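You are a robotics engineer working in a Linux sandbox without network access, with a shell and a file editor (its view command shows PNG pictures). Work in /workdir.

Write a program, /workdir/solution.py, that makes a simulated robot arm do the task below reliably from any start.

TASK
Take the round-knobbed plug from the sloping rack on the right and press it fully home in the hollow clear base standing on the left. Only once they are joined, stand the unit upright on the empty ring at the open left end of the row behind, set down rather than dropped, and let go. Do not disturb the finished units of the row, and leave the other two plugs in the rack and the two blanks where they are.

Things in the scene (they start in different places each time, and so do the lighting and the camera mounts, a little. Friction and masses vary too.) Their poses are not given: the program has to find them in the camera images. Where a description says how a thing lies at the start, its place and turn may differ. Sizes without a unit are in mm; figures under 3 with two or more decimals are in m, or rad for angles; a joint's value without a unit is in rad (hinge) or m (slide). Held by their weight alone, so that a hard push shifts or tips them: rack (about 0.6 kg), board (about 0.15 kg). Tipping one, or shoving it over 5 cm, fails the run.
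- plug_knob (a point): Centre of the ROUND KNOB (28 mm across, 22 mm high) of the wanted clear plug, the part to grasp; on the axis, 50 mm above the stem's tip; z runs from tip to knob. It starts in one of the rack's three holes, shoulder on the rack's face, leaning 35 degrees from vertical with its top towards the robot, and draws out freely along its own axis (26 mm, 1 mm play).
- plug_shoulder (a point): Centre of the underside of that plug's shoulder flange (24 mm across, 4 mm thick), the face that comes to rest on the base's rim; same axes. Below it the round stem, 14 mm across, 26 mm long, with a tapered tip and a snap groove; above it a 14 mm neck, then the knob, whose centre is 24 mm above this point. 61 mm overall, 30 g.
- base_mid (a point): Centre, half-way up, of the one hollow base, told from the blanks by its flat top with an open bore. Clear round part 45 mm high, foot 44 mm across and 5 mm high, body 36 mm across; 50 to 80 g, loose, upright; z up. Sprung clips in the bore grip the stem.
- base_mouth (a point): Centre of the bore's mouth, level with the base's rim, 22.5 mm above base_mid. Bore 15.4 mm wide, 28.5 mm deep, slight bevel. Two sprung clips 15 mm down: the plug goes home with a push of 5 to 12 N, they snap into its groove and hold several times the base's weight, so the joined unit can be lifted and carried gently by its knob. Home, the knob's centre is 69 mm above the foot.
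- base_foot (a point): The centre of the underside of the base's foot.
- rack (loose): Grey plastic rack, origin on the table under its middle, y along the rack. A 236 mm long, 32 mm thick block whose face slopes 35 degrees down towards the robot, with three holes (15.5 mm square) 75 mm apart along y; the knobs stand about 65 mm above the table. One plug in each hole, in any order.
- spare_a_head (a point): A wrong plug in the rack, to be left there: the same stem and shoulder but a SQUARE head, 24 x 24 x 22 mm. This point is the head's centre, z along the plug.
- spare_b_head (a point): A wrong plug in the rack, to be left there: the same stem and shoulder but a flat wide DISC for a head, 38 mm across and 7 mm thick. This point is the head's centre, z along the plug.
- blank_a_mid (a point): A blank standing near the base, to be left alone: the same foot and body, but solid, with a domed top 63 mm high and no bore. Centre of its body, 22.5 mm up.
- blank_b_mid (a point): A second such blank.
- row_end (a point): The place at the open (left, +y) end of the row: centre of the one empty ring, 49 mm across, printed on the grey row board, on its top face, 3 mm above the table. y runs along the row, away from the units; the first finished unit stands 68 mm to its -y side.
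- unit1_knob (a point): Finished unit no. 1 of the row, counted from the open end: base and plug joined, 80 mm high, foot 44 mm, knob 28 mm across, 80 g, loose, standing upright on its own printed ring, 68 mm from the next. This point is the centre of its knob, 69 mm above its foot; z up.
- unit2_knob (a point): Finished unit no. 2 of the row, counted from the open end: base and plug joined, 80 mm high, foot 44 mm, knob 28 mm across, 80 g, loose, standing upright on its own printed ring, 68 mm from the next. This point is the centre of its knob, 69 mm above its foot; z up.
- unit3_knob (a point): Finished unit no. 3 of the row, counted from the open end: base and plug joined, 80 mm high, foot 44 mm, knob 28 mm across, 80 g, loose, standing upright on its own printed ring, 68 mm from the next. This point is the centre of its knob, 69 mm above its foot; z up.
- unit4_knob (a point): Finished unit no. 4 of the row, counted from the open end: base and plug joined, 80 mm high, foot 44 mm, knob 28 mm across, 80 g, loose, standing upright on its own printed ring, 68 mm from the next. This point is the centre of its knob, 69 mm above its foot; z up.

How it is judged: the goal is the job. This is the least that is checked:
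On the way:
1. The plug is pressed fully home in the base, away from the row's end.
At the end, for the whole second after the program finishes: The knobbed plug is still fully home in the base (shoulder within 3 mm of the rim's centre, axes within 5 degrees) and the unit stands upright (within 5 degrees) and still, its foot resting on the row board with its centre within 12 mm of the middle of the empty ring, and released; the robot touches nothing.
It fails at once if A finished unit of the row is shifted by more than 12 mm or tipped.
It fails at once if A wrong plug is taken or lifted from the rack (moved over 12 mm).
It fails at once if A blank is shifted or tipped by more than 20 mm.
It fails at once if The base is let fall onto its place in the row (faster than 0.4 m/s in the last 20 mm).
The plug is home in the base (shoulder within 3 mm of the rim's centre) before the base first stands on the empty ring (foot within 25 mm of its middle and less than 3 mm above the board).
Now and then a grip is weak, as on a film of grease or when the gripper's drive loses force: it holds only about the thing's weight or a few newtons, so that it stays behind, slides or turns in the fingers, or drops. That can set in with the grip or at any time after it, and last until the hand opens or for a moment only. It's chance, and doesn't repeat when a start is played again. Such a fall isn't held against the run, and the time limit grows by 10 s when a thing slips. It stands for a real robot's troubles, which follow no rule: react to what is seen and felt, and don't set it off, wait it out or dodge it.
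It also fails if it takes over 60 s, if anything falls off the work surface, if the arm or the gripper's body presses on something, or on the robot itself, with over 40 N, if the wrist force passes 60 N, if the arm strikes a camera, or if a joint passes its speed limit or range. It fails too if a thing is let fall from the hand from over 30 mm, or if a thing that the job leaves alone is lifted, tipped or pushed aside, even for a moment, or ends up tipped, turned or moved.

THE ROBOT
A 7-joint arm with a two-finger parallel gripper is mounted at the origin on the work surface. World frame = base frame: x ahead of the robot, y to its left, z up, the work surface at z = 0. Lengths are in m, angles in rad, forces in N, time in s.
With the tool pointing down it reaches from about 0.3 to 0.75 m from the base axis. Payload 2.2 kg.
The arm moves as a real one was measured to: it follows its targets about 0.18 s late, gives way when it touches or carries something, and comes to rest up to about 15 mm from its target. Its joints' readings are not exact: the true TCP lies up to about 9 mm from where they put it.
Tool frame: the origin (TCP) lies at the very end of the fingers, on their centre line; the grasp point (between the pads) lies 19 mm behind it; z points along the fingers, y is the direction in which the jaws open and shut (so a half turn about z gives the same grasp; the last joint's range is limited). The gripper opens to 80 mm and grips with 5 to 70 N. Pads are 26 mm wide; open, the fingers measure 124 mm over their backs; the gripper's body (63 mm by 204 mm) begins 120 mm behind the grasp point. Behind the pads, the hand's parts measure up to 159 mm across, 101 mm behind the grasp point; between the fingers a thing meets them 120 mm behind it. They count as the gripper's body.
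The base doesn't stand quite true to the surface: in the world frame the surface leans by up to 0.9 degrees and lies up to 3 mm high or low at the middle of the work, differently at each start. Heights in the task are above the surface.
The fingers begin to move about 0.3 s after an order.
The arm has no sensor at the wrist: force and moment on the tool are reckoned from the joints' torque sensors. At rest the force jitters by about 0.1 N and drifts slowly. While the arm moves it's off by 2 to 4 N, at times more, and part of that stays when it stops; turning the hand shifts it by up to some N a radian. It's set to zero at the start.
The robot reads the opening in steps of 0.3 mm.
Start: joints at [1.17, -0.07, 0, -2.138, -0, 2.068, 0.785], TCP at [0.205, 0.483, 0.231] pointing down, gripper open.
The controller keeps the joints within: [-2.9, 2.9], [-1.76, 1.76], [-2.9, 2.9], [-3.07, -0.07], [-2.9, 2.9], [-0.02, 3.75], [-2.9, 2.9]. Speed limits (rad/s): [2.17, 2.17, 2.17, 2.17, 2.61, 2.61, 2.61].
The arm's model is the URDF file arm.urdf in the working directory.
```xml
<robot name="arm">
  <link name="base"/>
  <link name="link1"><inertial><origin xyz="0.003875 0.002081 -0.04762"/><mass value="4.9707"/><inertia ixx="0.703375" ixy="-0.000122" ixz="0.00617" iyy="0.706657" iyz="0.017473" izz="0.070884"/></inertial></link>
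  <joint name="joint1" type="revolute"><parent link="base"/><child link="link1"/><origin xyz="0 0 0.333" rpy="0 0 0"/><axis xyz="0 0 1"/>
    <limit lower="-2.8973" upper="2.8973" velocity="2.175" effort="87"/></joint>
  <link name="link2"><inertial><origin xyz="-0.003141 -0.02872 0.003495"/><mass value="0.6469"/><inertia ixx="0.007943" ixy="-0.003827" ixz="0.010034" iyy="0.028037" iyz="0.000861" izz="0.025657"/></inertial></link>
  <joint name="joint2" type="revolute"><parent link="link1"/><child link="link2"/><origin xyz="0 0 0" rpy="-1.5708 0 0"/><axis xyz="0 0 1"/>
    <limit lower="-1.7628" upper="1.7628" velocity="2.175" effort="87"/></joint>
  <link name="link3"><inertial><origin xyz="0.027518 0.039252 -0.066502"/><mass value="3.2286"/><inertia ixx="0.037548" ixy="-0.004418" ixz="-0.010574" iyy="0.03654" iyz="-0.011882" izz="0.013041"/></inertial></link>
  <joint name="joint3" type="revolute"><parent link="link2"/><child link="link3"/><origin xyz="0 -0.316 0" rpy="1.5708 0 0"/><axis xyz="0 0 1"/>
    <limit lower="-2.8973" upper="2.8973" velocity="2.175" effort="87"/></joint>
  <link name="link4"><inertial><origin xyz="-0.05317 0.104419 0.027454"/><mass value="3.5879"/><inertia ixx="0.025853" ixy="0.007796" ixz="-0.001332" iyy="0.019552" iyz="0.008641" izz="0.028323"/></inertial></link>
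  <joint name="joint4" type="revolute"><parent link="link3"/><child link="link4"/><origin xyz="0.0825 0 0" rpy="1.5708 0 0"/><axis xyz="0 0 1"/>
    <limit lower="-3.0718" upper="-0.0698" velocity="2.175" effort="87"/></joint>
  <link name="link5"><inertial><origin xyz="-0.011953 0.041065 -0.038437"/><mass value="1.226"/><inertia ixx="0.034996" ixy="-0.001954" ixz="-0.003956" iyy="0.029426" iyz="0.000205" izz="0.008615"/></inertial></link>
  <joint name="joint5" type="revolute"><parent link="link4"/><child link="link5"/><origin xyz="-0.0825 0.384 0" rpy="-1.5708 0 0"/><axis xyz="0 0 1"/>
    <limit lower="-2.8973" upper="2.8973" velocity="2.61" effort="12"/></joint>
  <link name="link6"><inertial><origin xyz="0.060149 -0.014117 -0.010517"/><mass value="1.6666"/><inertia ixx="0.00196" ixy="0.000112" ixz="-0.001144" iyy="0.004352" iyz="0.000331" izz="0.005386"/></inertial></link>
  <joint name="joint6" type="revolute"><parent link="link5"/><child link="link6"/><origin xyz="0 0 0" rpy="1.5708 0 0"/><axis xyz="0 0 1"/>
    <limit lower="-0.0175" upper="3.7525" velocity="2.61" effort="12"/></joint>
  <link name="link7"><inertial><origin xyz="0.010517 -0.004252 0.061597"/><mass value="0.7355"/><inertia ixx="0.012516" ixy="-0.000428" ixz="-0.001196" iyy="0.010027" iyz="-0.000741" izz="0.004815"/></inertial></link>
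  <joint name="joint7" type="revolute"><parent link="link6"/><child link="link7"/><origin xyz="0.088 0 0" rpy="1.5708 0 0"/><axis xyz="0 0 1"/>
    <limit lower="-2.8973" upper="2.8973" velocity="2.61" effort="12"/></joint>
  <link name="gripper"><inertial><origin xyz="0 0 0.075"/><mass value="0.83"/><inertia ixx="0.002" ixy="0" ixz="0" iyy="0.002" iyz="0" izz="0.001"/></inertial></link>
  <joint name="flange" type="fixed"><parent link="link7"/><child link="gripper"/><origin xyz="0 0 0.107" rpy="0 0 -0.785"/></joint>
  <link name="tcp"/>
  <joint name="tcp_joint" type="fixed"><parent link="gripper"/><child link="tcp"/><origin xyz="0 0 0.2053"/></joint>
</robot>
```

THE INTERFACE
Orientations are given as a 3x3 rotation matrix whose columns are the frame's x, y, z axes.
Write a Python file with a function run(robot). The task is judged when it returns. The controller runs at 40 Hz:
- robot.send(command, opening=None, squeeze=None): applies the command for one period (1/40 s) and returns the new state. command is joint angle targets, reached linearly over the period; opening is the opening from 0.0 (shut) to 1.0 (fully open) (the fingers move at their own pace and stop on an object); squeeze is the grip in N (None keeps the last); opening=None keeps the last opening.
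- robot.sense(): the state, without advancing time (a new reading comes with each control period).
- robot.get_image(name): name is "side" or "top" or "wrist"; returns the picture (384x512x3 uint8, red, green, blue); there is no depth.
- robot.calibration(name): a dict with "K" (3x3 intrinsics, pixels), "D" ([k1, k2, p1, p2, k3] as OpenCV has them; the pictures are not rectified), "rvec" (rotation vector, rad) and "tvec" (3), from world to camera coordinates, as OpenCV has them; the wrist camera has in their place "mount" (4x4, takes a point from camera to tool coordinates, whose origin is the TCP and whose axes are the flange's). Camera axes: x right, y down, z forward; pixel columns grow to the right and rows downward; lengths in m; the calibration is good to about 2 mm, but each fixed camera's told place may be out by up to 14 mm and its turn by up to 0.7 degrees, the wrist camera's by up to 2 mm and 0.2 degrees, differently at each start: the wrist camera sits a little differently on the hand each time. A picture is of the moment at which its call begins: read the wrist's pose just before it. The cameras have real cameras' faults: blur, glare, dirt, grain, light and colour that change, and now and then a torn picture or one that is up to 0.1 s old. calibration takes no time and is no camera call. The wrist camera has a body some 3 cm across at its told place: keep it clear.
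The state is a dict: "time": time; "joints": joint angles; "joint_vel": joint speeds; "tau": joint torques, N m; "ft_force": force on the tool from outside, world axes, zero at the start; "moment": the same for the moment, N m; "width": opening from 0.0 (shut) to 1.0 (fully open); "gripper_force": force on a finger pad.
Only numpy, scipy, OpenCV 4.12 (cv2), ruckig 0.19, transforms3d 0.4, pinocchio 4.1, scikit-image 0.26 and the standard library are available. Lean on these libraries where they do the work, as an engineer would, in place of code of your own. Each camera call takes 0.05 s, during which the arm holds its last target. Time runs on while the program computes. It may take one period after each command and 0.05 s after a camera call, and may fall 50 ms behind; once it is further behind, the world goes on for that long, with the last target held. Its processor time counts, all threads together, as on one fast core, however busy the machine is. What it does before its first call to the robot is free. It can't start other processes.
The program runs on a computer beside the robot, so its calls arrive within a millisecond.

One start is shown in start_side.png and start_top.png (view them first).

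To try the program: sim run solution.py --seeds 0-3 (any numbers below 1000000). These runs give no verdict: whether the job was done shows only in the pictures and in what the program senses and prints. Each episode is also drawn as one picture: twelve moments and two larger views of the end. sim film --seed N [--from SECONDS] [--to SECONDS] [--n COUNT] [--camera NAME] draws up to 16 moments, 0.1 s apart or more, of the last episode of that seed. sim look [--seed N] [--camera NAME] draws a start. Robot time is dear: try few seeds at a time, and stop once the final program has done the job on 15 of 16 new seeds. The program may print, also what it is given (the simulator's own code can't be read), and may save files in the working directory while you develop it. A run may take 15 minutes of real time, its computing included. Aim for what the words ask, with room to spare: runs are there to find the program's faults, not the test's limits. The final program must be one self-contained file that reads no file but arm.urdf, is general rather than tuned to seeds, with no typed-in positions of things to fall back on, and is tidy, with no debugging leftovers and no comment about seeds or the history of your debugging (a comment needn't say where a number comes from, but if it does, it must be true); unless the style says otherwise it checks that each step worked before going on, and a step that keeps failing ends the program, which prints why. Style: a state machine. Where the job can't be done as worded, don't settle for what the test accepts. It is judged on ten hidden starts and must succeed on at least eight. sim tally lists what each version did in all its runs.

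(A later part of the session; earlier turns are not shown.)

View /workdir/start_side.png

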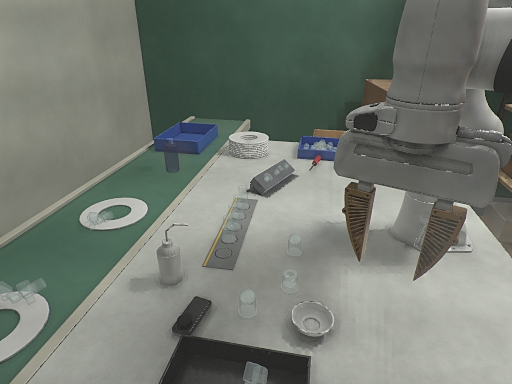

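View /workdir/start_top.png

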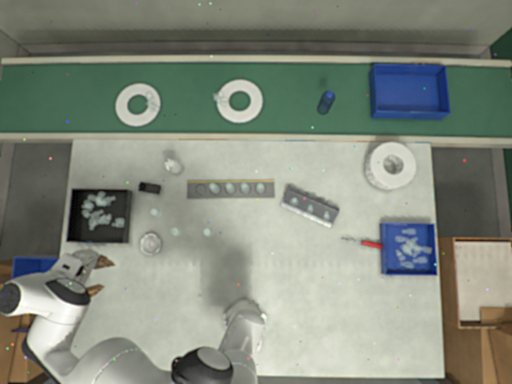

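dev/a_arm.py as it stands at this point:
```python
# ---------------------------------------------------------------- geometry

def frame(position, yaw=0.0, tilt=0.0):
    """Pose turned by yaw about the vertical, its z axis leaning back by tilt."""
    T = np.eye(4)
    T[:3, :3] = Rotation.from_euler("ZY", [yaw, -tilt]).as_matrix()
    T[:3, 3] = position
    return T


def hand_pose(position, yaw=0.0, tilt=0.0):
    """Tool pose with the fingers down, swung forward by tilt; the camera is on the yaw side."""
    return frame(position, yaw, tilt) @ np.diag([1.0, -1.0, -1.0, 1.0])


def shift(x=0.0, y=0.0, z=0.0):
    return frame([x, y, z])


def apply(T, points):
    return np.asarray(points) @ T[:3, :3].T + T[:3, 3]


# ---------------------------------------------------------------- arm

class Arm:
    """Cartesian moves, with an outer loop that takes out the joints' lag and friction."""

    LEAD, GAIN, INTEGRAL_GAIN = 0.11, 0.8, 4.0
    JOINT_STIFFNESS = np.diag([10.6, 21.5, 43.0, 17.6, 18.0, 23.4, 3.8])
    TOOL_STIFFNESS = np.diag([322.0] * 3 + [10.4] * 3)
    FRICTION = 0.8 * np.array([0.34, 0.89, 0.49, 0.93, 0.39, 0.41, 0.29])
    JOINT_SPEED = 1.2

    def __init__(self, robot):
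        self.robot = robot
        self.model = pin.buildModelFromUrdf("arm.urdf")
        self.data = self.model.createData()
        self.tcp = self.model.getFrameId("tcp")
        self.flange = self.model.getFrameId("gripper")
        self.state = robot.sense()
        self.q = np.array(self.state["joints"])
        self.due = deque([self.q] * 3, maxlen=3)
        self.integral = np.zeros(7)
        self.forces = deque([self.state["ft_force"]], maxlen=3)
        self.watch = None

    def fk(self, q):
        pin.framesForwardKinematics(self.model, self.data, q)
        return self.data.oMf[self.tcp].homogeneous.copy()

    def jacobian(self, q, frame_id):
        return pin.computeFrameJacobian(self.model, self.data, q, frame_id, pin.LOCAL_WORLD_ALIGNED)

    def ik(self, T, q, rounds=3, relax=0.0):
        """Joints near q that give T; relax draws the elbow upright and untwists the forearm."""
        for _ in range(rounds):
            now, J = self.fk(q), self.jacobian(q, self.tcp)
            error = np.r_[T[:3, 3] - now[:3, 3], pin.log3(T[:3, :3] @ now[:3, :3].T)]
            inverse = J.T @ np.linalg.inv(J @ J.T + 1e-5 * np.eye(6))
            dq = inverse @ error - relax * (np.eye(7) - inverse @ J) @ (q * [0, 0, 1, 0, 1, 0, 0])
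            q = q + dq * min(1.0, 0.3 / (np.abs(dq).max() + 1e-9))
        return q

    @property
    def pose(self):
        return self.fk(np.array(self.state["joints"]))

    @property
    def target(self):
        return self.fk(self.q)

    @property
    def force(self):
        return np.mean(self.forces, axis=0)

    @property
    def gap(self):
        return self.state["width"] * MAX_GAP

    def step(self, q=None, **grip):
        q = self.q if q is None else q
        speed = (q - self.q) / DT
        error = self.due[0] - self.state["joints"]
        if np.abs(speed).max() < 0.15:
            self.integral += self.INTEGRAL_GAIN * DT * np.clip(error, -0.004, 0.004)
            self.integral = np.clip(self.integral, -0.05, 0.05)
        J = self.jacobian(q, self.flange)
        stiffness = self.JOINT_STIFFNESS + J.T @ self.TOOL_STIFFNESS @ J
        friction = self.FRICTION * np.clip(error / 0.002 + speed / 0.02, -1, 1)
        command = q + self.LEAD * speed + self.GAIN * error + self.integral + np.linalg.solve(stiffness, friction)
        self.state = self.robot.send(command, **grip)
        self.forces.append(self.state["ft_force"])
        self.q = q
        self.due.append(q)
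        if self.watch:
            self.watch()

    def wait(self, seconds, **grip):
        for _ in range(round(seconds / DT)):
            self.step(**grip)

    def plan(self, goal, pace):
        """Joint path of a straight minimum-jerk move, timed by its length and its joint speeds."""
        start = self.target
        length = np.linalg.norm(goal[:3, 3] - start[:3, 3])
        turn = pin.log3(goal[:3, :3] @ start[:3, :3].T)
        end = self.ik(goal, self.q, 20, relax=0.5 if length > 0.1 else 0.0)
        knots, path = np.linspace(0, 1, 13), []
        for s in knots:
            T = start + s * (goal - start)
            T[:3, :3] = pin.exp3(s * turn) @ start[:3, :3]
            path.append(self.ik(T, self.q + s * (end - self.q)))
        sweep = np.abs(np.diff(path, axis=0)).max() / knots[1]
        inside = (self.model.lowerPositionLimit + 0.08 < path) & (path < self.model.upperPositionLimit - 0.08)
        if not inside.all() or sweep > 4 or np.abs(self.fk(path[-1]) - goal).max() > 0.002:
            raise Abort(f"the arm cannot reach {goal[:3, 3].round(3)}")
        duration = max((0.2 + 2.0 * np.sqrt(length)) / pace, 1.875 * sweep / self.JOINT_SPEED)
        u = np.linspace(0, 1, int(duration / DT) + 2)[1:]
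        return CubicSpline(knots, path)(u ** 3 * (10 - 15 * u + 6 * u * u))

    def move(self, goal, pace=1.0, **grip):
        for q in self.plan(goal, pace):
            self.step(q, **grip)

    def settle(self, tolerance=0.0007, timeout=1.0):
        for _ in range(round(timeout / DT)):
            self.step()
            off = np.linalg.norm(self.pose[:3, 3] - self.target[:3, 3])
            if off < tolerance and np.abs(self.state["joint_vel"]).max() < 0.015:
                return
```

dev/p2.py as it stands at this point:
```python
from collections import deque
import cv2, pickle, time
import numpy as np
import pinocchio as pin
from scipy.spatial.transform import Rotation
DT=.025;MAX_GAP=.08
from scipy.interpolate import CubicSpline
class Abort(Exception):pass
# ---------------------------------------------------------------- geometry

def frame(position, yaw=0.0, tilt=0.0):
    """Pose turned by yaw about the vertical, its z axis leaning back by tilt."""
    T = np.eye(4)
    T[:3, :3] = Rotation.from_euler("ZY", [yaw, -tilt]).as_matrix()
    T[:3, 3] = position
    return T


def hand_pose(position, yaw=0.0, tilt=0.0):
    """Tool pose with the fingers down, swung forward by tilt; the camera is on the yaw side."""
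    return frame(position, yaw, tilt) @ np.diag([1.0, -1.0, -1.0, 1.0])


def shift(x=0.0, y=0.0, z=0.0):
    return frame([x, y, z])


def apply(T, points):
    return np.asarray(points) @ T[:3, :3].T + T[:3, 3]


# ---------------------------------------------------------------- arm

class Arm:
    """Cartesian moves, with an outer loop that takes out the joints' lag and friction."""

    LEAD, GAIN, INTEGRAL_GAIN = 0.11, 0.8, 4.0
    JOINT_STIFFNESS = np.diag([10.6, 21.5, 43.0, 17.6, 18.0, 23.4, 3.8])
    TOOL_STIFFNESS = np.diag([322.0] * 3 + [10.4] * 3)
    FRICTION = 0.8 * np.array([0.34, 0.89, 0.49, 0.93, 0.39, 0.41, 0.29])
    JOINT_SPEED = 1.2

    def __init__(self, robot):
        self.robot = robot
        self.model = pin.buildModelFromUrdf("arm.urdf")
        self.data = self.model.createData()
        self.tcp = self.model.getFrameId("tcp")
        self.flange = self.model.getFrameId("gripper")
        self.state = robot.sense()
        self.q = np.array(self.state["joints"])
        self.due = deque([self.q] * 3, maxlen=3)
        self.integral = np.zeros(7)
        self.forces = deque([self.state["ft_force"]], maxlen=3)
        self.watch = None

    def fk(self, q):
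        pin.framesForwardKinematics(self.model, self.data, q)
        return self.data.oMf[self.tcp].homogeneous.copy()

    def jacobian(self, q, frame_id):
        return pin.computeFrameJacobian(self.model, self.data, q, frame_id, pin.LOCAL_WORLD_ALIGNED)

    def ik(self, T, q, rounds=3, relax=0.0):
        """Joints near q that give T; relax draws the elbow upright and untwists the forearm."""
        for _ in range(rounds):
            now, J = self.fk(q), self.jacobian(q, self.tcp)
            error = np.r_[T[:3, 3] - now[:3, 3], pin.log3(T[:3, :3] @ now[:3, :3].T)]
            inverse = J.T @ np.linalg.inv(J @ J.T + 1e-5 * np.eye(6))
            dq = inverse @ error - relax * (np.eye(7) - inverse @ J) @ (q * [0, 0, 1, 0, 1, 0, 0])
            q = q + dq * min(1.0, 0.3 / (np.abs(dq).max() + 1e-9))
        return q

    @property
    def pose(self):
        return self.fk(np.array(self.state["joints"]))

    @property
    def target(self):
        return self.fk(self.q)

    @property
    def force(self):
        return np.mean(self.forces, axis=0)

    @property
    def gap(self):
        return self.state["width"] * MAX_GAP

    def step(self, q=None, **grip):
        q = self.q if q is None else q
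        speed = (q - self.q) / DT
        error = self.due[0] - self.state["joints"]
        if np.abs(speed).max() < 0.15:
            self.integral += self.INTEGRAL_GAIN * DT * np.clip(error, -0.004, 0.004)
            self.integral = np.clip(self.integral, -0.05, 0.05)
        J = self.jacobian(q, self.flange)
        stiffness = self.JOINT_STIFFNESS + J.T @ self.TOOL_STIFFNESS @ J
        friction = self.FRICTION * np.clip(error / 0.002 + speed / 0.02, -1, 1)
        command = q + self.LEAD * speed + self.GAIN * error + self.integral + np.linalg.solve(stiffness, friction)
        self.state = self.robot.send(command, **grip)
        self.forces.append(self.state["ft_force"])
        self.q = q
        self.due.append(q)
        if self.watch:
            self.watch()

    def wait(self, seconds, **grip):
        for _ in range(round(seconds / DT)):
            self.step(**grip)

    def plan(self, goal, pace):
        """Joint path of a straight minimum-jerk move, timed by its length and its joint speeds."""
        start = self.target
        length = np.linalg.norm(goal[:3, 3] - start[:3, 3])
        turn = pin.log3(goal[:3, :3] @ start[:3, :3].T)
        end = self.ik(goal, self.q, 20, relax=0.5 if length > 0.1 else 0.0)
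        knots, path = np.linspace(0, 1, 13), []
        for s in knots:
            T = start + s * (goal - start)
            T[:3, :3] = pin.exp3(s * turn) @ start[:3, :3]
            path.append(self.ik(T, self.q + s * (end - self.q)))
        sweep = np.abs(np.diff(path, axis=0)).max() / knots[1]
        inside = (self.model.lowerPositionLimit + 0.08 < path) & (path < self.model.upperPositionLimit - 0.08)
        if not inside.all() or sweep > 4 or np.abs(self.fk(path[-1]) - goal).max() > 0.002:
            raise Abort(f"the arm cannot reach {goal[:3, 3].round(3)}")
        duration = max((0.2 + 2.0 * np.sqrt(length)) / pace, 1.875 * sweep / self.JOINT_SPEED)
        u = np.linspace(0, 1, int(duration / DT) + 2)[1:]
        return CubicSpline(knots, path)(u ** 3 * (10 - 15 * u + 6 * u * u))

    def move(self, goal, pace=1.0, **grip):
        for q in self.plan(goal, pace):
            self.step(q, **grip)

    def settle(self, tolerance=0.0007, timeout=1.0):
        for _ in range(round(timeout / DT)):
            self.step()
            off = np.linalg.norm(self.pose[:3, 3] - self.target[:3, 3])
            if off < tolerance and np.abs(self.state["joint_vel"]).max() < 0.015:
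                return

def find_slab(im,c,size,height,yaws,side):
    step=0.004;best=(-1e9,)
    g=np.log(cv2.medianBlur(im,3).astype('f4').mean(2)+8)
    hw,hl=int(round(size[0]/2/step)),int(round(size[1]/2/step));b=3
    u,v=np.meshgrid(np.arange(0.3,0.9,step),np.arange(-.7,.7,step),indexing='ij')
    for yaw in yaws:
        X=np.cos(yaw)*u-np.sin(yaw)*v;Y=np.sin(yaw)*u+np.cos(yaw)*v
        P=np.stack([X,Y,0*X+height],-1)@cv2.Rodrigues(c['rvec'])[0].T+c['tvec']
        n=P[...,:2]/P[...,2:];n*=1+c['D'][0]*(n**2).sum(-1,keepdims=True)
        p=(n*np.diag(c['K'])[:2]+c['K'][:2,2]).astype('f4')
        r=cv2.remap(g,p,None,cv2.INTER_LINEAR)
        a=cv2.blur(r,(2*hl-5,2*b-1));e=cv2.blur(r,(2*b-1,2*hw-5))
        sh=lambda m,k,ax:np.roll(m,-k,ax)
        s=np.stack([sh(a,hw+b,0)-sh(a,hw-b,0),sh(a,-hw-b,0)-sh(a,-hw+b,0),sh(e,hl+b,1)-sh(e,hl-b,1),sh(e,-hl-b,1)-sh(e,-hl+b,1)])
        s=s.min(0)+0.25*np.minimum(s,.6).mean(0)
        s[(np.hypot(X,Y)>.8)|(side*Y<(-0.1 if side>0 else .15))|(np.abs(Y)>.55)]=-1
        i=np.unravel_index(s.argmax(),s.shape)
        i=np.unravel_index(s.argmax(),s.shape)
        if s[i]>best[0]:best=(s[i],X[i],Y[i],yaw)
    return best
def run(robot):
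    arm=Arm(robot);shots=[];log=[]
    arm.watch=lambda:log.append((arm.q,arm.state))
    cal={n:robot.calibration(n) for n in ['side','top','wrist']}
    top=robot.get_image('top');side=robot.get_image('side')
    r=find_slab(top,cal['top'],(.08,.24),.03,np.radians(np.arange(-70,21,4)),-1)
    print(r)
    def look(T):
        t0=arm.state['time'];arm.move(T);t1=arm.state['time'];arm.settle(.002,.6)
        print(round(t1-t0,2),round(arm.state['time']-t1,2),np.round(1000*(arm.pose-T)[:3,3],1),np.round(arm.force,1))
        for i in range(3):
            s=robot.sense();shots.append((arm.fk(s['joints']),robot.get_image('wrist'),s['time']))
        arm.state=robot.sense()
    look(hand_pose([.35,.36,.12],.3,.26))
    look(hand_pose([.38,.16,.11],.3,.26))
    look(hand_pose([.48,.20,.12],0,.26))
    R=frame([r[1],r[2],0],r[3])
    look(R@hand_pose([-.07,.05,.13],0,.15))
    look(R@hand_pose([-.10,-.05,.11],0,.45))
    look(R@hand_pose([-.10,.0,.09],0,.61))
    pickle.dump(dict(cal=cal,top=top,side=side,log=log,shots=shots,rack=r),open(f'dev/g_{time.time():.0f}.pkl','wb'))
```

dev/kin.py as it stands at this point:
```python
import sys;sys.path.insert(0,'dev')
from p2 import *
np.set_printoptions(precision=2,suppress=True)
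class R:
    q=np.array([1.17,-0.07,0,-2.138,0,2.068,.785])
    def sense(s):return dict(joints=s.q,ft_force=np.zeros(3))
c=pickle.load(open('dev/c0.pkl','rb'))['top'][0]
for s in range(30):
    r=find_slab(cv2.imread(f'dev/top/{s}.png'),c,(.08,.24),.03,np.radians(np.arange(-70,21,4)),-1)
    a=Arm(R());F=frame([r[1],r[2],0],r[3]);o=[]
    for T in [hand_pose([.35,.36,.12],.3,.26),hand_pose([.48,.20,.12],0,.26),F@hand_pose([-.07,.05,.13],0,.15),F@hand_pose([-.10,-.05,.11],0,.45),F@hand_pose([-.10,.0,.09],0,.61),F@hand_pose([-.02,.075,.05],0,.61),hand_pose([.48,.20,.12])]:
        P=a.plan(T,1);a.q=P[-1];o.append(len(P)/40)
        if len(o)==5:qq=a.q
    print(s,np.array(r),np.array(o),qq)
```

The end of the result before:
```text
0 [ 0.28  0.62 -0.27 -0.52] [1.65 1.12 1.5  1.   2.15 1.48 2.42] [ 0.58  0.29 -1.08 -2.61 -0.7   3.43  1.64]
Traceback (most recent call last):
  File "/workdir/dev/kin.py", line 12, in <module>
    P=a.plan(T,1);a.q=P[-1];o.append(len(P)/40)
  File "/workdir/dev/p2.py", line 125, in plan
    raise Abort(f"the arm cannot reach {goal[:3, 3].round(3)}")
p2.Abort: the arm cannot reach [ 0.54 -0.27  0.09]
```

```bash
cd /workdir; cat > dev/kin2.py <<'E'
import sys;sys.path.insert(0,'dev')
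from p2 import *
np.set_printoptions(precision=2,suppress=True,linewidth=150)
class R:
    q=np.array([1.17,-0.07,0,-2.138,0,2.068,.785])
    def sense(s):return dict(joints=s.q,ft_force=np.zeros(3))
a=Arm(R());lo,hi=a.model.lowerPositionLimit,a.model.upperPositionLimit
rng=np.random.default_rng(0)
def sv(q):return np.linalg.svd(np.diag([1,1,1,.3,.3,.3])@a.jacobian(q,a.tcp),compute_uv=0)[-1]
print(sv(R.q))
for r,h in [((.5,-.29,-.31),-.075),((.51,-.38,-.87),.075),((.62,-.27,-.52),0),((.55,-.47,-.66),0),((.47,-.3,-.45),0)]:
    T=frame([r[0],r[1],0],r[2])@hand_pose([-.02,h,.05],0,.61);S=[]
    for k in range(300):
        q=a.ik(T,rng.uniform([-2,-.8,-1.6,-2.8,-2,2,-1.5],[1.5,.8,1.6,-1.8,2,3.5,2.5]),25)
        if np.abs(a.fk(q)-T).max()<1e-3 and (q>lo+.1).all() and (q<hi-.1).all():S.append(q)
    S=np.array(S);print(r,h)
    for b in np.arange(-2,2,.4):
        m=S[(S[:,4]>b)&(S[:,4]<b+.4)&(abs(S[:,2])<1.6)]
        if len(m):q=max(m,key=sv);q2=min(m,key=lambda q:abs(q[2]));print('  ',q,round(sv(q),3),q2,round(sv(q2),3))
E
OMP_NUM_THREADS=1 python dev/kin2.py
```

```text
0.12439419313393402
(0.5, -0.29, -0.31) -0.075
   [-1.9   0.62  0.93 -2.33 -1.93  3.11  1.85] 0.034 [-1.86  0.59  0.89 -2.31 -1.97  3.14  1.9 ] 0.032
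   [-0.64  0.39 -0.36 -2.42 -1.25  3.65  1.49] 0.034 [-0.8   0.37 -0.2  -2.43 -1.21  3.6   1.42] 0.03
   [-1.34  0.36  0.39 -2.53 -0.85  3.46  0.98] 0.03 [-0.93  0.36 -0.06 -2.45 -1.17  3.56  1.35] 0.027
   [-1.56  0.39  0.69 -2.6  -0.42  3.43  0.56] 0.05 [-1.43  0.37  0.51 -2.56 -0.71  3.44  0.83] 0.036
   [-1.67  0.43  0.88 -2.62 -0.03  3.42  0.2 ] 0.068 [-1.58  0.4   0.71 -2.6  -0.37  3.42  0.51] 0.052
   [-1.74  0.48  1.04 -2.6   0.37  3.42 -0.16] 0.079 [-1.69  0.44  0.92 -2.62  0.06  3.42  0.12] 0.072
   [-1.76  0.51  1.1  -2.58  0.55  3.43 -0.33] 0.075 [-1.76  0.51  1.1  -2.58  0.55  3.43 -0.33] 0.075
   [-1.79  0.56  1.17 -2.54  0.82  3.45 -0.59] 0.061 [-1.79  0.56  1.17 -2.54  0.82  3.45 -0.59] 0.061
   [-1.85  0.75  1.31 -2.44  1.21  3.59 -1.06] 0.038 [-1.85  0.75  1.31 -2.44  1.21  3.59 -1.06] 0.038
   [ 0.52  0.54 -1.16 -2.43  1.91  2.55 -1.1 ] 0.086 [-0.58  0.24 -0.03 -2.37  1.87  2.96 -1.33] 0.043
(0.51, -0.38, -0.87) 0.075
   [-1.52  0.61  1.02 -2.25 -1.83  2.55  2.57] 0.086 [-0.57  0.36  0.   -2.21 -1.66  2.97  2.69] 0.042
   [-0.16  0.39 -0.44 -2.21 -1.59  3.1   2.72] 0.027 [-0.16  0.39 -0.44 -2.21 -1.59  3.1   2.72] 0.027
   [ 0.32  0.53 -0.89 -2.35 -0.81  3.33  2.1 ] 0.048 [ 0.32  0.53 -0.89 -2.35 -0.81  3.33  2.1 ] 0.048
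   [ 0.32  0.51 -0.84 -2.4  -0.44  3.33  1.77] 0.066 [ 0.32  0.51 -0.84 -2.4  -0.44  3.33  1.77] 0.066
   [ 0.31  0.5  -0.77 -2.42 -0.12  3.33  1.48] 0.072 [ 0.3   0.5  -0.74 -2.43 -0.02  3.33  1.39] 0.072
   [ 0.3   0.49 -0.73 -2.43  0.02  3.33  1.36] 0.071 [ 0.27  0.49 -0.63 -2.41  0.38  3.33  1.03] 0.058
   [ 0.27  0.49 -0.62 -2.4   0.43  3.33  0.99] 0.055 [ 0.24  0.49 -0.53 -2.35  0.79  3.33  0.66] 0.038
   [ 0.23  0.49 -0.52 -2.35  0.82  3.33  0.63] 0.036 [ 0.23  0.5  -0.49 -2.3   1.07  3.32  0.4 ] 0.024
   [-0.55  0.52  0.36 -2.12  1.52  3.64 -0.28] 0.03 [-0.28  0.49  0.07 -2.12  1.6   3.53 -0.27] 0.018
   [ 0.99  1.36 -1.33 -2.26  1.88  2.44  0.22] 0.097 [-0.21  0.49 -0.   -2.12  1.63  3.5  -0.28] 0.016
(0.62, -0.27, -0.52) 0
   [-1.6   0.86  1.16 -2.21 -1.94  2.54  2.23] 0.087 [-0.58  0.42  0.04 -2.11 -1.87  3.14  2.63] 0.025
   [ 0.35  0.68 -0.98 -2.17 -1.29  3.6   2.38] 0.03 [ 0.27  0.61 -0.89 -2.2  -1.24  3.54  2.28] 0.026
   [ 0.09  0.48 -0.63 -2.32 -0.8   3.43  1.76] 0.038 [ 0.09  0.48 -0.63 -2.32 -0.8   3.43  1.76] 0.038
   [ 0.    0.44 -0.47 -2.37 -0.42  3.41  1.38] 0.05 [ 0.    0.44 -0.47 -2.37 -0.42  3.41  1.38] 0.05
   [-0.08  0.42 -0.32 -2.39 -0.1   3.4   1.07] 0.053 [-0.1   0.42 -0.28 -2.4  -0.01  3.4   0.99] 0.053
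   [-0.12  0.42 -0.25 -2.4   0.05  3.4   0.93] 0.052 [-0.22  0.42 -0.08 -2.38  0.39  3.41  0.61] 0.045
   [-0.26  0.42 -0.02 -2.36  0.52  3.41  0.48] 0.041 [-0.28  0.42  0.01 -2.36  0.57  3.41  0.43] 0.039
   [-0.36  0.43  0.13 -2.32  0.81  3.43  0.2 ] 0.031 [-0.36  0.43  0.13 -2.32  0.81  3.43  0.2 ] 0.031
   [-0.87  0.6   0.75 -2.16  1.3   3.65 -0.47] 0.033 [-0.61  0.49  0.45 -2.21  1.2   3.51 -0.26] 0.022
   [ 0.93  1.06 -1.24 -2.21  1.93  2.55 -0.27] 0.087 [ 0.05  0.49 -0.26 -2.06  2.    3.23 -0.87] 0.021
(0.55, -0.47, -0.66) 0
   [-1.96  1.21  1.27 -2.07 -1.94  2.41  1.81] 0.1 [-0.59  0.6  -0.33 -1.83 -1.95  3.43  2.69] 0.021
   [-1.24  0.57  0.39 -2.02 -1.57  3.11  2.03] 0.027 [-0.9   0.53  0.01 -2.05 -1.32  3.27  1.91] 0.015
   [-0.79  0.51 -0.07 -2.14 -0.89  3.32  1.53] 0.03 [-0.84  0.52 -0.05 -2.08 -1.19  3.3   1.8 ] 0.019
   [-0.79  0.5   0.   -2.21 -0.4   3.33  1.08] 0.048 [-0.79  0.5   0.   -2.21 -0.4   3.33  1.08] 0.048
   [-0.81  0.49  0.09 -2.23 -0.05  3.33  0.75] 0.056 [-0.79  0.49  0.   -2.22 -0.39  3.33  1.06] 0.049
   [-0.82  0.49  0.11 -2.23  0.03  3.33  0.67] 0.056 [-0.82  0.49  0.11 -2.23  0.03  3.33  0.67] 0.056
   [-0.84  0.5   0.2  -2.21  0.42  3.33  0.32] 0.049 [-0.84  0.5   0.2  -2.21  0.42  3.33  0.32] 0.049
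   [-0.84  0.51  0.26 -2.15  0.83  3.32 -0.06] 0.033 [-0.79  0.52  0.24 -2.08  1.16  3.3  -0.37] 0.02
   [-0.32  0.54 -0.27 -2.02  1.58  3.09 -0.63] 0.029 [-0.52  0.52 -0.04 -2.02  1.5   3.18 -0.61] 0.02
   [ 0.53  1.23 -1.3  -2.09  1.99  2.31 -0.37] 0.109 [-0.25  0.55 -0.34 -2.02  1.6   3.06 -0.62] 0.033
(0.47, -0.3, -0.45) 0
   [-0.2   0.28 -0.57 -2.72 -0.63  3.65  1.19] 0.048 [-0.43  0.24 -0.3  -2.74 -0.49  3.62  1.03] 0.047
   [-1.16  0.25  0.52 -2.77 -0.02  3.59  0.57] 0.051 [-0.7   0.23 -0.   -2.76 -0.33  3.6   0.87] 0.048
   [-1.49  0.35  0.95 -2.76  0.37  3.61  0.19] 0.062 [-1.18  0.26  0.56 -2.77  0.    3.59  0.55] 0.052
   [-1.57  0.4   1.06 -2.74  0.51  3.63  0.04] 0.068 [-1.55  0.38  1.02 -2.75  0.46  3.62  0.09] 0.066
```

```bash
cd /workdir; python - <<'E'
s=open('dev/a_arm.py').read()
i=s.index('    def ik(');j=s.index('    @property')
s=s[:i]+'''    def ik(self, T, q, rounds=3, posture=np.zeros(7)):
        """Joints near q that give T; posture weighs how hard each joint is drawn to zero."""
        for _ in range(rounds):
            now, J = self.fk(q), self.jacobian(q, self.tcp)
            error = np.r_[T[:3, 3] - now[:3, 3], pin.log3(T[:3, :3] @ now[:3, :3].T)]
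            dq = np.linalg.solve(J.T @ J + np.diag(posture + 1e-6), J.T @ error - posture * q)
            q = q + dq * min(1.0, 0.3 / (np.abs(dq).max() + 1e-9))
        return q

    def solve(self, T):
        """Joints for T with the forearm untwisted, which keeps clear of the wrist's singularity."""
        bearing = np.arctan2(T[1, 3], T[0, 3])
        turn = (bearing - np.arctan2(-T[0, 1], T[1, 1]) + 2 * np.pi) % (2 * np.pi) - np.pi
        q = np.array([bearing, 0.4, 0.0, -2.2, 0.0, 2.9, 0.785 + turn])
        return self.ik(T, self.ik(T, q, 25, self.POSTURE))

    def reaches(self, q, T):
        low, high = self.model.lowerPositionLimit, self.model.upperPositionLimit
        return np.all((low + 0.08 < q) & (q < high - 0.08)) and np.abs(self.fk(q) - T).max() < 0.002

'''+s[j:]
s=s.replace("    JOINT_SPEED = 1.2\n","    POSTURE = np.array([0, 0, 1e-6, 0, 2e-5, 0, 0])\n    JOINT_SPEED = 1.3\n")
i=s.index('    def plan(');j=s.index('    def settle')
s=s[:i]+'''    def timed(self, waypoints, pace):
        """Minimum-jerk run through joint waypoints, timed by its length and its joint speeds."""
        strides = np.linalg.norm(np.diff(waypoints, axis=0), axis=1) + 1e-6
        spline = CubicSpline(np.r_[0, np.cumsum(strides)] / strides.sum(), waypoints)
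        samples = spline(np.linspace(0, 1, 21))
        length = np.linalg.norm(np.diff([self.fk(q)[:3, 3] for q in samples], axis=0), axis=1).sum()
        sweep = np.abs(np.diff(samples, axis=0)).max() * 20
        duration = max((0.2 + 2.0 * np.sqrt(length)) / pace, 1.875 * sweep / self.JOINT_SPEED)
        u = np.linspace(0, 1, int(duration / DT) + 2)[1:]
        return spline(u ** 3 * (10 - 15 * u + 6 * u * u))

    def move(self, goal, pace=1.0, **grip):
        """Short move along a straight line."""
        start, waypoints = self.target, [self.q]
        turn = pin.log3(goal[:3, :3] @ start[:3, :3].T)
        for s in np.linspace(0, 1, 9)[1:]:
            T = start + s * (goal - start)
            T[:3, :3] = pin.exp3(s * turn) @ start[:3, :3]
            waypoints.append(self.ik(T, waypoints[-1]))
            if not self.reaches(waypoints[-1], T):
                raise Abort(f"the arm cannot reach {T[:3, 3].round(3)}")
        for q in self.timed(waypoints, pace):
            self.step(q, **grip)

    def travel(self, *poses, pace=1.0, **grip):
        """Long move through the poses, in joint space."""
        waypoints = [self.q] + [self.solve(T) for T in poses]
        for q, T in zip(waypoints[1:], poses):
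            if not self.reaches(q, T):
                raise Abort(f"the arm cannot reach {T[:3, 3].round(3)}")
        for q in self.timed(waypoints, pace):
            self.step(q, **grip)

'''+s[j:]
open('dev/a_arm.py','w').write(s)
p=open('dev/p2.py').read()
p=p[p.index('def find_slab'):].replace('arm.move(T)','arm.travel(T)')
p=p.replace("""    look(R@hand_pose([-.07,.05,.13],0,.15))
    look(R@hand_pose([-.10,-.05,.11],0,.45))
    look(R@hand_pose([-.10,.0,.09],0,.61))
""","""    for T in views(R):look(T)
""").replace("def run(","""def views(R):
    az=np.arctan2(R[1,3],R[0,3]);A=frame(R[:3,3],az)
    return [A@hand_pose([-.09,.0,.12],0,.1),R@hand_pose([-.085,.0,.085],0,.61)]
def run(""")
open('dev/p2.py','w').write(open('dev/head.py').read()+s+'\n'+p)
E
cat > dev/kin.py <<'E'
import sys;sys.path.insert(0,'dev')
from p2 import *
np.set_printoptions(precision=2,suppress=True,linewidth=200)
class R:
    q=np.array([1.17,-0.07,0,-2.138,0,2.068,.785])
    def sense(s):return dict(joints=s.q,ft_force=np.zeros(3))
class K(Arm):
    def step(s,q):s.q=q;s.tr.append(s.fk(q)[:3,3])
c=pickle.load(open('dev/c0.pkl','rb'))['top'][0]
for s in range(30):
  r=find_slab(cv2.imread(f'dev/top/{s}.png'),c,(.08,.24),.03,np.radians(np.arange(-70,21,4)),-1)
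  for h in (-.075,.075):
    a=K(R());F=frame([r[1],r[2],0],r[3]);o=[];z=[]
    G=F@hand_pose([-.01,h,.052],0,.61)
    try:
      for f,T in [(a.travel,T) for T in [hand_pose([.35,.36,.12],.3,.26),hand_pose([.38,.16,.11],.3,.26),hand_pose([.48,.20,.12],0,.26)]+views(F)+[G@shift(z=-.05)]]+[(a.move,G),(a.move,G@shift(z=-.06)),(a.travel,hand_pose([.45,.0,.12]))]:
        a.tr=[];f(T);o.append(len(a.tr)/40);z.append(int(min(p[2] for p in a.tr)*1000))
        if len(o)==7:qq=a.q
    except Abort as e:print(e)
    print(s,np.array(r[1:]),np.array(o),z,qq)
E
OMP_NUM_THREADS=1 python dev/kin.py
```

```text
0 [ 0.62 -0.27 -0.52] [1.52 1.12 0.88 1.57 1.4  1.05 0.65 0.7  1.38] [119, 110, 110, 120, 76, 83, 52, 52, 97] [-0.52  0.42 -0.   -2.37 -0.    3.39  0.79]
0 [ 0.62 -0.27 -0.52] [1.52 1.12 0.88 1.57 1.4  0.8  0.65 0.7  1.27] [119, 110, 110, 120, 76, 85, 52, 52, 79] [ 0.2   0.49 -0.46 -2.29 -0.01  3.32  1.17]
1 [ 0.63 -0.3  -0.24] [1.52 1.12 0.88 1.6  1.35 0.8  0.65 0.7  1.95] [119, 110, 110, 120, 70, 85, 52, 52, 75] [-1.11  0.57  0.53 -2.19 -0.01  3.24  0.3 ]
1 [ 0.63 -0.3  -0.24] [1.52 1.12 0.88 1.6  1.35 0.85 0.65 0.7  1.32] [119, 110, 110, 120, 70, 83, 52, 52, 94] [-0.56  0.45  0.21 -2.31  0.02  3.36  0.61]
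2 [ 0.56 -0.34 -0.73] [1.52 1.12 0.88 1.65 1.57 1.12 0.65 0.7  1.45] [119, 110, 110, 119, 62, 80, 52, 52, 90] [-0.38  0.37 -0.27 -2.48 -0.07  3.45  0.99]
2 [ 0.56 -0.34 -0.73] [1.52 1.12 0.88 1.65 1.57 0.8  0.65 0.7  1.38] [119, 110, 110, 119, 62, 85, 52, 52, 62] [ 0.27  0.5  -0.63 -2.36 -0.02  3.32  1.31]
3 [ 0.5  -0.29 -0.31] [1.52 1.12 0.88 1.57 2.55 0.8  0.65 0.8  3.17] [119, 110, 110, 120, 29, 85, 52, 52, 33] [-1.65  0.44  0.9  -2.59  0.07  3.41  0.13]
3 [ 0.5  -0.29 -0.31] [1.52 1.12 0.88 1.57 2.55 1.07 0.85 1.5  2.62] [119, 110, 110, 120, 29, 77, 52, 52, 83] [-1.1   0.31  0.75 -2.71  0.33  3.58  0.31]
4 [ 0.6  -0.33 -0.73] [1.52 1.12 0.88 1.62 1.45 0.88 0.65 0.7  1.45] [119, 110, 110, 120, 63, 82, 52, 52, 88] [-0.27  0.42 -0.32 -2.39 -0.04  3.39  1.04]
4 [ 0.6  -0.33 -0.73] [1.52 1.12 0.88 1.62 1.45 0.8  0.65 0.7  1.32] [119, 110, 110, 120, 63, 85, 52, 52, 66] [ 0.26  0.56 -0.6  -2.24  0.01  3.25  1.33]
5 [ 0.57 -0.3  -0.52] [1.52 1.12 0.88 1.6  1.45 1.27 0.65 0.7  1.52] [119, 110, 110, 119, 79, 82, 52, 52, 90] [-0.85  0.38  0.25 -2.47  0.06  3.44  0.6 ]
5 [ 0.57 -0.3  -0.52] [1.52 1.12 0.88 1.6  1.45 0.8  0.65 0.7  1.38] [119, 110, 110, 119, 79, 83, 52, 52, 79] [ 0.11  0.41 -0.44 -2.44 -0.07  3.41  1.13]
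6 [ 0.5  -0.42 -0.59] [1.52 1.12 0.88 1.75 1.43 0.8  0.65 0.7  2.5 ] [119, 110, 110, 120, 75, 85, 52, 52, 72] [-1.38  0.45  0.52 -2.4   0.04  3.37  0.37]
6 [ 0.5  -0.42 -0.59] [1.52 1.12 0.88 1.75 1.43 1.32 0.65 0.7  1.43] [119, 110, 110, 120, 75, 81, 52, 52, 95] [-0.54  0.37 -0.04 -2.46 -0.01  3.44  0.81]
7 [ 0.5  -0.29 -0.31] [1.52 1.12 0.88 1.57 2.5  0.8  0.65 0.8  3.12] [119, 110, 110, 120, 32, 85, 52, 52, 35] [-1.62  0.43  0.88 -2.59  0.08  3.41  0.14]
7 [ 0.5  -0.29 -0.31] [1.52 1.12 0.88 1.57 2.5  1.25 0.78 1.25 2.25] [119, 110, 110, 120, 32, 74, 52, 52, 84] [-1.02  0.3   0.67 -2.7   0.29  3.57  0.36]
8 [ 0.52 -0.24 -0.24] [1.52 1.12 0.88 1.5  2.58 0.8  0.68 0.85 3.05] [119, 110, 110, 120, 32, 85, 52, 52, 34] [-1.54  0.42  0.89 -2.62  0.09  3.43  0.15]
8 [ 0.52 -0.24 -0.24] [1.52 1.12 0.88 1.5  2.58 1.8  0.65 0.9  1.55] [119, 110, 110, 120, 32, 65, 51, 52, 89] [-0.77  0.27  0.49 -2.72  0.18  3.57  0.51]
9 [ 0.62 -0.35 -0.31] [1.52 1.12 0.88 1.68 1.35 0.8  0.65 0.7  2.02] [119, 110, 110, 119, 70, 85, 52, 52, 76] [-1.18  0.59  0.52 -2.15 -0.01  3.22  0.3 ]
9 [ 0.62 -0.35 -0.31] [1.52 1.12 0.88 1.68 1.35 0.8  0.65 0.7  1.32] [119, 110, 110, 119, 70, 83, 52, 52, 94] [-0.65  0.47  0.22 -2.28  0.01  3.35  0.6 ]
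10 [ 0.63 -0.38 -1.15] [1.52 1.12 0.88 1.73 1.68 0.8  0.65 0.7  1.5 ] [119, 110, 110, 120, 39, 85, 52, 52, 46] [ 0.23  0.63 -0.78 -2.2   0.02  3.13  1.58]
10 [ 0.63 -0.38 -1.15] [1.52 1.12 0.88 1.73 1.68 0.8  0.65 0.7  1.5 ] [119, 110, 110, 120, 39, 85, 52, 52, 62] [ 0.27  0.83 -0.71 -1.79  0.02  2.85  1.76]
11 [ 0.52 -0.32 -0.66] [1.52 1.12 0.88 1.62 1.73 2.12 0.65 0.7  1.5 ] [119, 110, 110, 120, 67, 76, 52, 52, 92] [-0.79  0.3   0.11 -2.6   0.04  3.51  0.71]
11 [ 0.52 -0.32 -0.66] [1.52 1.12 0.88 1.62 1.73 0.8  0.65 0.75 1.62] [119, 110, 110, 120, 67, 85, 52, 52, 58] [ 0.3   0.4  -0.68 -2.54 -0.1   3.44  1.28]
12 [ 0.54 -0.27 -0.59] [1.52 1.12 0.88 1.55 1.95 1.93 0.65 0.7  1.5 ] [119, 110, 110, 120, 58, 74, 52, 52, 91] [-0.48  0.29 -0.1  -2.62 -0.04  3.52  0.85]
12 [ 0.54 -0.27 -0.59] [1.52 1.12 0.88 1.55 1.95 0.8  0.65 0.75 1.68] [119, 110, 110, 120, 58, 85, 52, 52, 53] [ 0.46  0.42 -0.73 -2.53 -0.09  3.42  1.32]
13 [ 0.56 -0.32 -0.59] [1.52 1.12 0.88 1.62 1.45 1.43 0.65 0.7  1.45] [119, 110, 110, 120, 78, 81, 52, 52, 92] [-0.82  0.36  0.18 -2.48  0.05  3.45  0.65]
13 [ 0.56 -0.32 -0.59] [1.52 1.12 0.88 1.62 1.45 0.8  0.65 0.7  1.35] [119, 110, 110, 120, 78, 84, 52, 52, 75] [ 0.12  0.42 -0.5  -2.44 -0.07  3.4   1.17]
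14 [ 0.56 -0.4  -0.73] [1.52 1.12 0.88 1.73 1.4  0.97 0.65 0.7  1.55] [119, 110, 110, 119, 77, 83, 52, 52, 98] [-0.73  0.44 -0.   -2.33 -0.    3.37  0.79]
14 [ 0.56 -0.4  -0.73] [1.52 1.12 0.88 1.73 1.4  0.8  0.65 0.7  1.43] [119, 110, 110, 119, 77, 85, 52, 52, 82] [-0.05  0.51 -0.43 -2.25 -0.01  3.3   1.16]
15 [ 0.55 -0.47 -0.66] [1.52 1.12 0.88 1.82 1.43 0.8  0.65 0.7  1.85] [119, 110, 110, 120, 81, 84, 52, 52, 93] [-1.12  0.54  0.29 -2.16 -0.    3.28  0.53]
15 [ 0.55 -0.47 -0.66] [1.52 1.12 0.88 1.82 1.43 0.8  0.65 0.7  1.5 ] [119, 110, 110, 120, 81, 84, 52, 52, 99] [-0.49  0.51 -0.11 -2.19 -0.    3.31  0.88]
16 [ 0.5  -0.31 -0.59] [1.52 1.12 0.88 1.6  1.48 1.82 0.65 0.78 2.48] [119, 110, 110, 120, 80, 79, 52, 52, 80] [-1.24  0.32  0.57 -2.64  0.22  3.53  0.4 ]
16 [ 0.5  -0.31 -0.59] [1.52 1.12 0.88 1.6  1.48 1.45 0.65 0.9  1.73] [119, 110, 110, 120, 80, 73, 52, 52, 64] [ 0.27  0.36 -0.69 -2.62 -0.19  3.5   1.26]
17 [ 0.53 -0.46 -0.8 ] [1.52 1.12 0.88 1.82 1.4  0.85 0.65 0.7  1.65] [119, 110, 110, 119, 79, 84, 52, 52, 99] [-0.88  0.47  0.05 -2.27  0.    3.35  0.75]
17 [ 0.53 -0.46 -0.8 ] [1.52 1.12 0.88 1.82 1.4  0.8  0.65 0.7  1.5 ] [119, 110, 110, 119, 79, 85, 52, 52, 87] [-0.21  0.52 -0.37 -2.21 -0.    3.29  1.11]
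18 [ 0.61 -0.31 -0.73] [1.52 1.12 0.88 1.62 1.52 0.8  0.65 0.7  1.43] [119, 110, 110, 119, 59, 83, 52, 52, 83] [-0.16  0.44 -0.39 -2.37 -0.04  3.38  1.1 ]
18 [ 0.61 -0.31 -0.73] [1.52 1.12 0.88 1.62 1.52 0.8  0.65 0.7  1.32] [119, 110, 110, 119, 59, 85, 52, 52, 65] [ 0.32  0.58 -0.62 -2.2   0.01  3.22  1.37]
19 [ 0.51 -0.38 -0.87] [1.52 1.12 0.88 1.7  1.9  1.05 0.65 0.7  1.5 ] [119, 110, 110, 119, 51, 80, 52, 52, 81] [-0.3   0.35 -0.45 -2.55 -0.13  3.47  1.11]
19 [ 0.51 -0.38 -0.87] [1.52 1.12 0.88 1.7  1.9  0.8  0.65 0.7  1.55] [119, 110, 110, 119, 51, 85, 52, 52, 51] [ 0.28  0.49 -0.73 -2.41 -0.02  3.32  1.38]
20 [ 0.56 -0.28 -0.52] [1.52 1.12 0.88 1.55 1.45 1.6  0.65 0.7  1.45] [119, 110, 110, 120, 77, 80, 51, 52, 91] [-0.81  0.35  0.23 -2.52  0.07  3.47  0.61]
20 [ 0.56 -0.28 -0.52] [1.52 1.12 0.88 1.55 1.45 0.8  0.65 0.7  1.38] [119, 110, 110, 120, 77, 84, 52, 52, 72] [ 0.23  0.4  -0.53 -2.48 -0.09  3.42  1.19]
21 [ 0.6  -0.26 -0.31] [1.52 1.12 0.88 1.52 1.43 0.8  0.65 0.7  2.  ] [119, 110, 110, 120, 76, 85, 52, 52, 75] [-1.05  0.45  0.49 -2.39  0.04  3.37  0.39]
21 [ 0.6  -0.26 -0.31] [1.52 1.12 0.88 1.52 1.43 1.3  0.65 0.7  1.4 ] [119, 110, 110, 120, 76, 82, 52, 52, 95] [-0.21  0.38 -0.08 -2.45 -0.02  3.43  0.84]
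22 [ 0.58 -0.41 -0.52] [1.52 1.12 0.88 1.75 1.4  0.8  0.65 0.7  1.93] [119, 110, 110, 119, 79, 85, 52, 52, 87] [-1.13  0.54  0.38 -2.19 -0.    3.28  0.45]
22 [ 0.58 -0.41 -0.52] [1.52 1.12 0.88 1.75 1.4  0.85 0.65 0.7  1.43] [119, 110, 110, 119, 79, 84, 52, 52, 99] [-0.49  0.47 -0.02 -2.26 -0.    3.34  0.8 ]
23 [ 0.55 -0.3  -0.73] [1.52 1.12 0.88 1.6  1.95 1.05 0.65 0.7  1.45] [119, 110, 110, 119, 49, 80, 52, 52, 80] [-0.14  0.35 -0.47 -2.56 -0.14  3.48  1.13]
23 [ 0.55 -0.3  -0.73] [1.52 1.12 0.88 1.6  1.95 0.8  0.65 0.7  1.57] [119, 110, 110, 119, 49, 85, 52, 52, 50] [ 0.43  0.49 -0.74 -2.42 -0.02  3.33  1.39]
24 [ 0.52 -0.44 -0.73] [1.52 1.12 0.88 1.8  1.43 0.88 0.65 0.7  1.75] [119, 110, 110, 119, 81, 83, 52, 52, 93] [-1.05  0.44  0.21 -2.34  0.02  3.38  0.61]
24 [ 0.52 -0.44 -0.73] [1.52 1.12 0.88 1.8  1.43 0.8  0.65 0.7  1.45] [119, 110, 110, 119, 81, 84, 52, 52, 89] [-0.27  0.45 -0.31 -2.33 -0.03  3.36  1.04]
25 [ 0.62 -0.34 -0.45] [1.52 1.12 0.88 1.65 1.43 0.8  0.65 0.7  1.57] [119, 110, 110, 119, 81, 84, 52, 52, 92] [-0.91  0.51  0.29 -2.22  0.01  3.31  0.53]
25 [ 0.62 -0.34 -0.45] [1.52 1.12 0.88 1.65 1.43 0.8  0.65 0.7  1.32] [119, 110, 110, 119, 81, 84, 52, 52, 97] [-0.23  0.48 -0.14 -2.25 -0.01  3.33  0.91]
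26 [ 0.55 -0.32 -0.52] [1.52 1.12 0.88 1.6  1.45 1.12 0.65 0.7  2.  ] [119, 110, 110, 120, 80, 81, 52, 52, 83] [-1.06  0.38  0.4  -2.49  0.1   3.45  0.48]
26 [ 0.55 -0.32 -0.52] [1.52 1.12 0.88 1.6  1.45 1.12 0.65 0.7  1.43] [119, 110, 110, 120, 80, 81, 52, 52, 83] [ 0.01  0.38 -0.4  -2.49 -0.1   3.45  1.09]
27 [ 0.55 -0.41 -0.73] [1.52 1.12 0.88 1.75 1.43 1.   0.65 0.7  1.57] [119, 110, 110, 119, 78, 83, 52, 52, 97] [-0.79  0.43  0.04 -2.34  0.01  3.38  0.75]
27 [ 0.55 -0.41 -0.73] [1.52 1.12 0.88 1.75 1.43 0.8  0.65 0.7  1.43] [119, 110, 110, 119, 78, 85, 52, 52, 82] [-0.08  0.5  -0.42 -2.28 -0.01  3.32  1.14]
28 [ 0.47 -0.3  -0.45] [1.52 1.12 0.88 1.6  1.85 4.08 0.82 1.07 3.42] [119, 110, 110, 120, 84, 40, 52, 52, 38] [-1.66  0.38  0.9  -2.69  0.16  3.5   0.2 ]
28 [ 0.47 -0.3  -0.45] [1.52 1.12 0.88 1.6  1.85 1.62 0.65 0.7  1.55] [119, 110, 110, 120, 84, 85, 51, 52, 89] [-0.28  0.23 -0.14 -2.75 -0.    3.59  0.84]
29 [ 0.56 -0.29 -0.38] [1.52 1.12 0.88 1.57 1.43 0.8  0.65 0.7  2.35] [119, 110, 110, 119, 73, 85, 52, 52, 68] [-1.22  0.42  0.58 -2.47  0.07  3.41  0.34]
29 [ 0.56 -0.29 -0.38] [1.52 1.12 0.88 1.57 1.43 1.62 0.65 0.7  1.45] [119, 110, 110, 119, 73, 80, 52, 52, 93] [-0.26  0.34 -0.1  -2.53 -0.03  3.47  0.86]
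```

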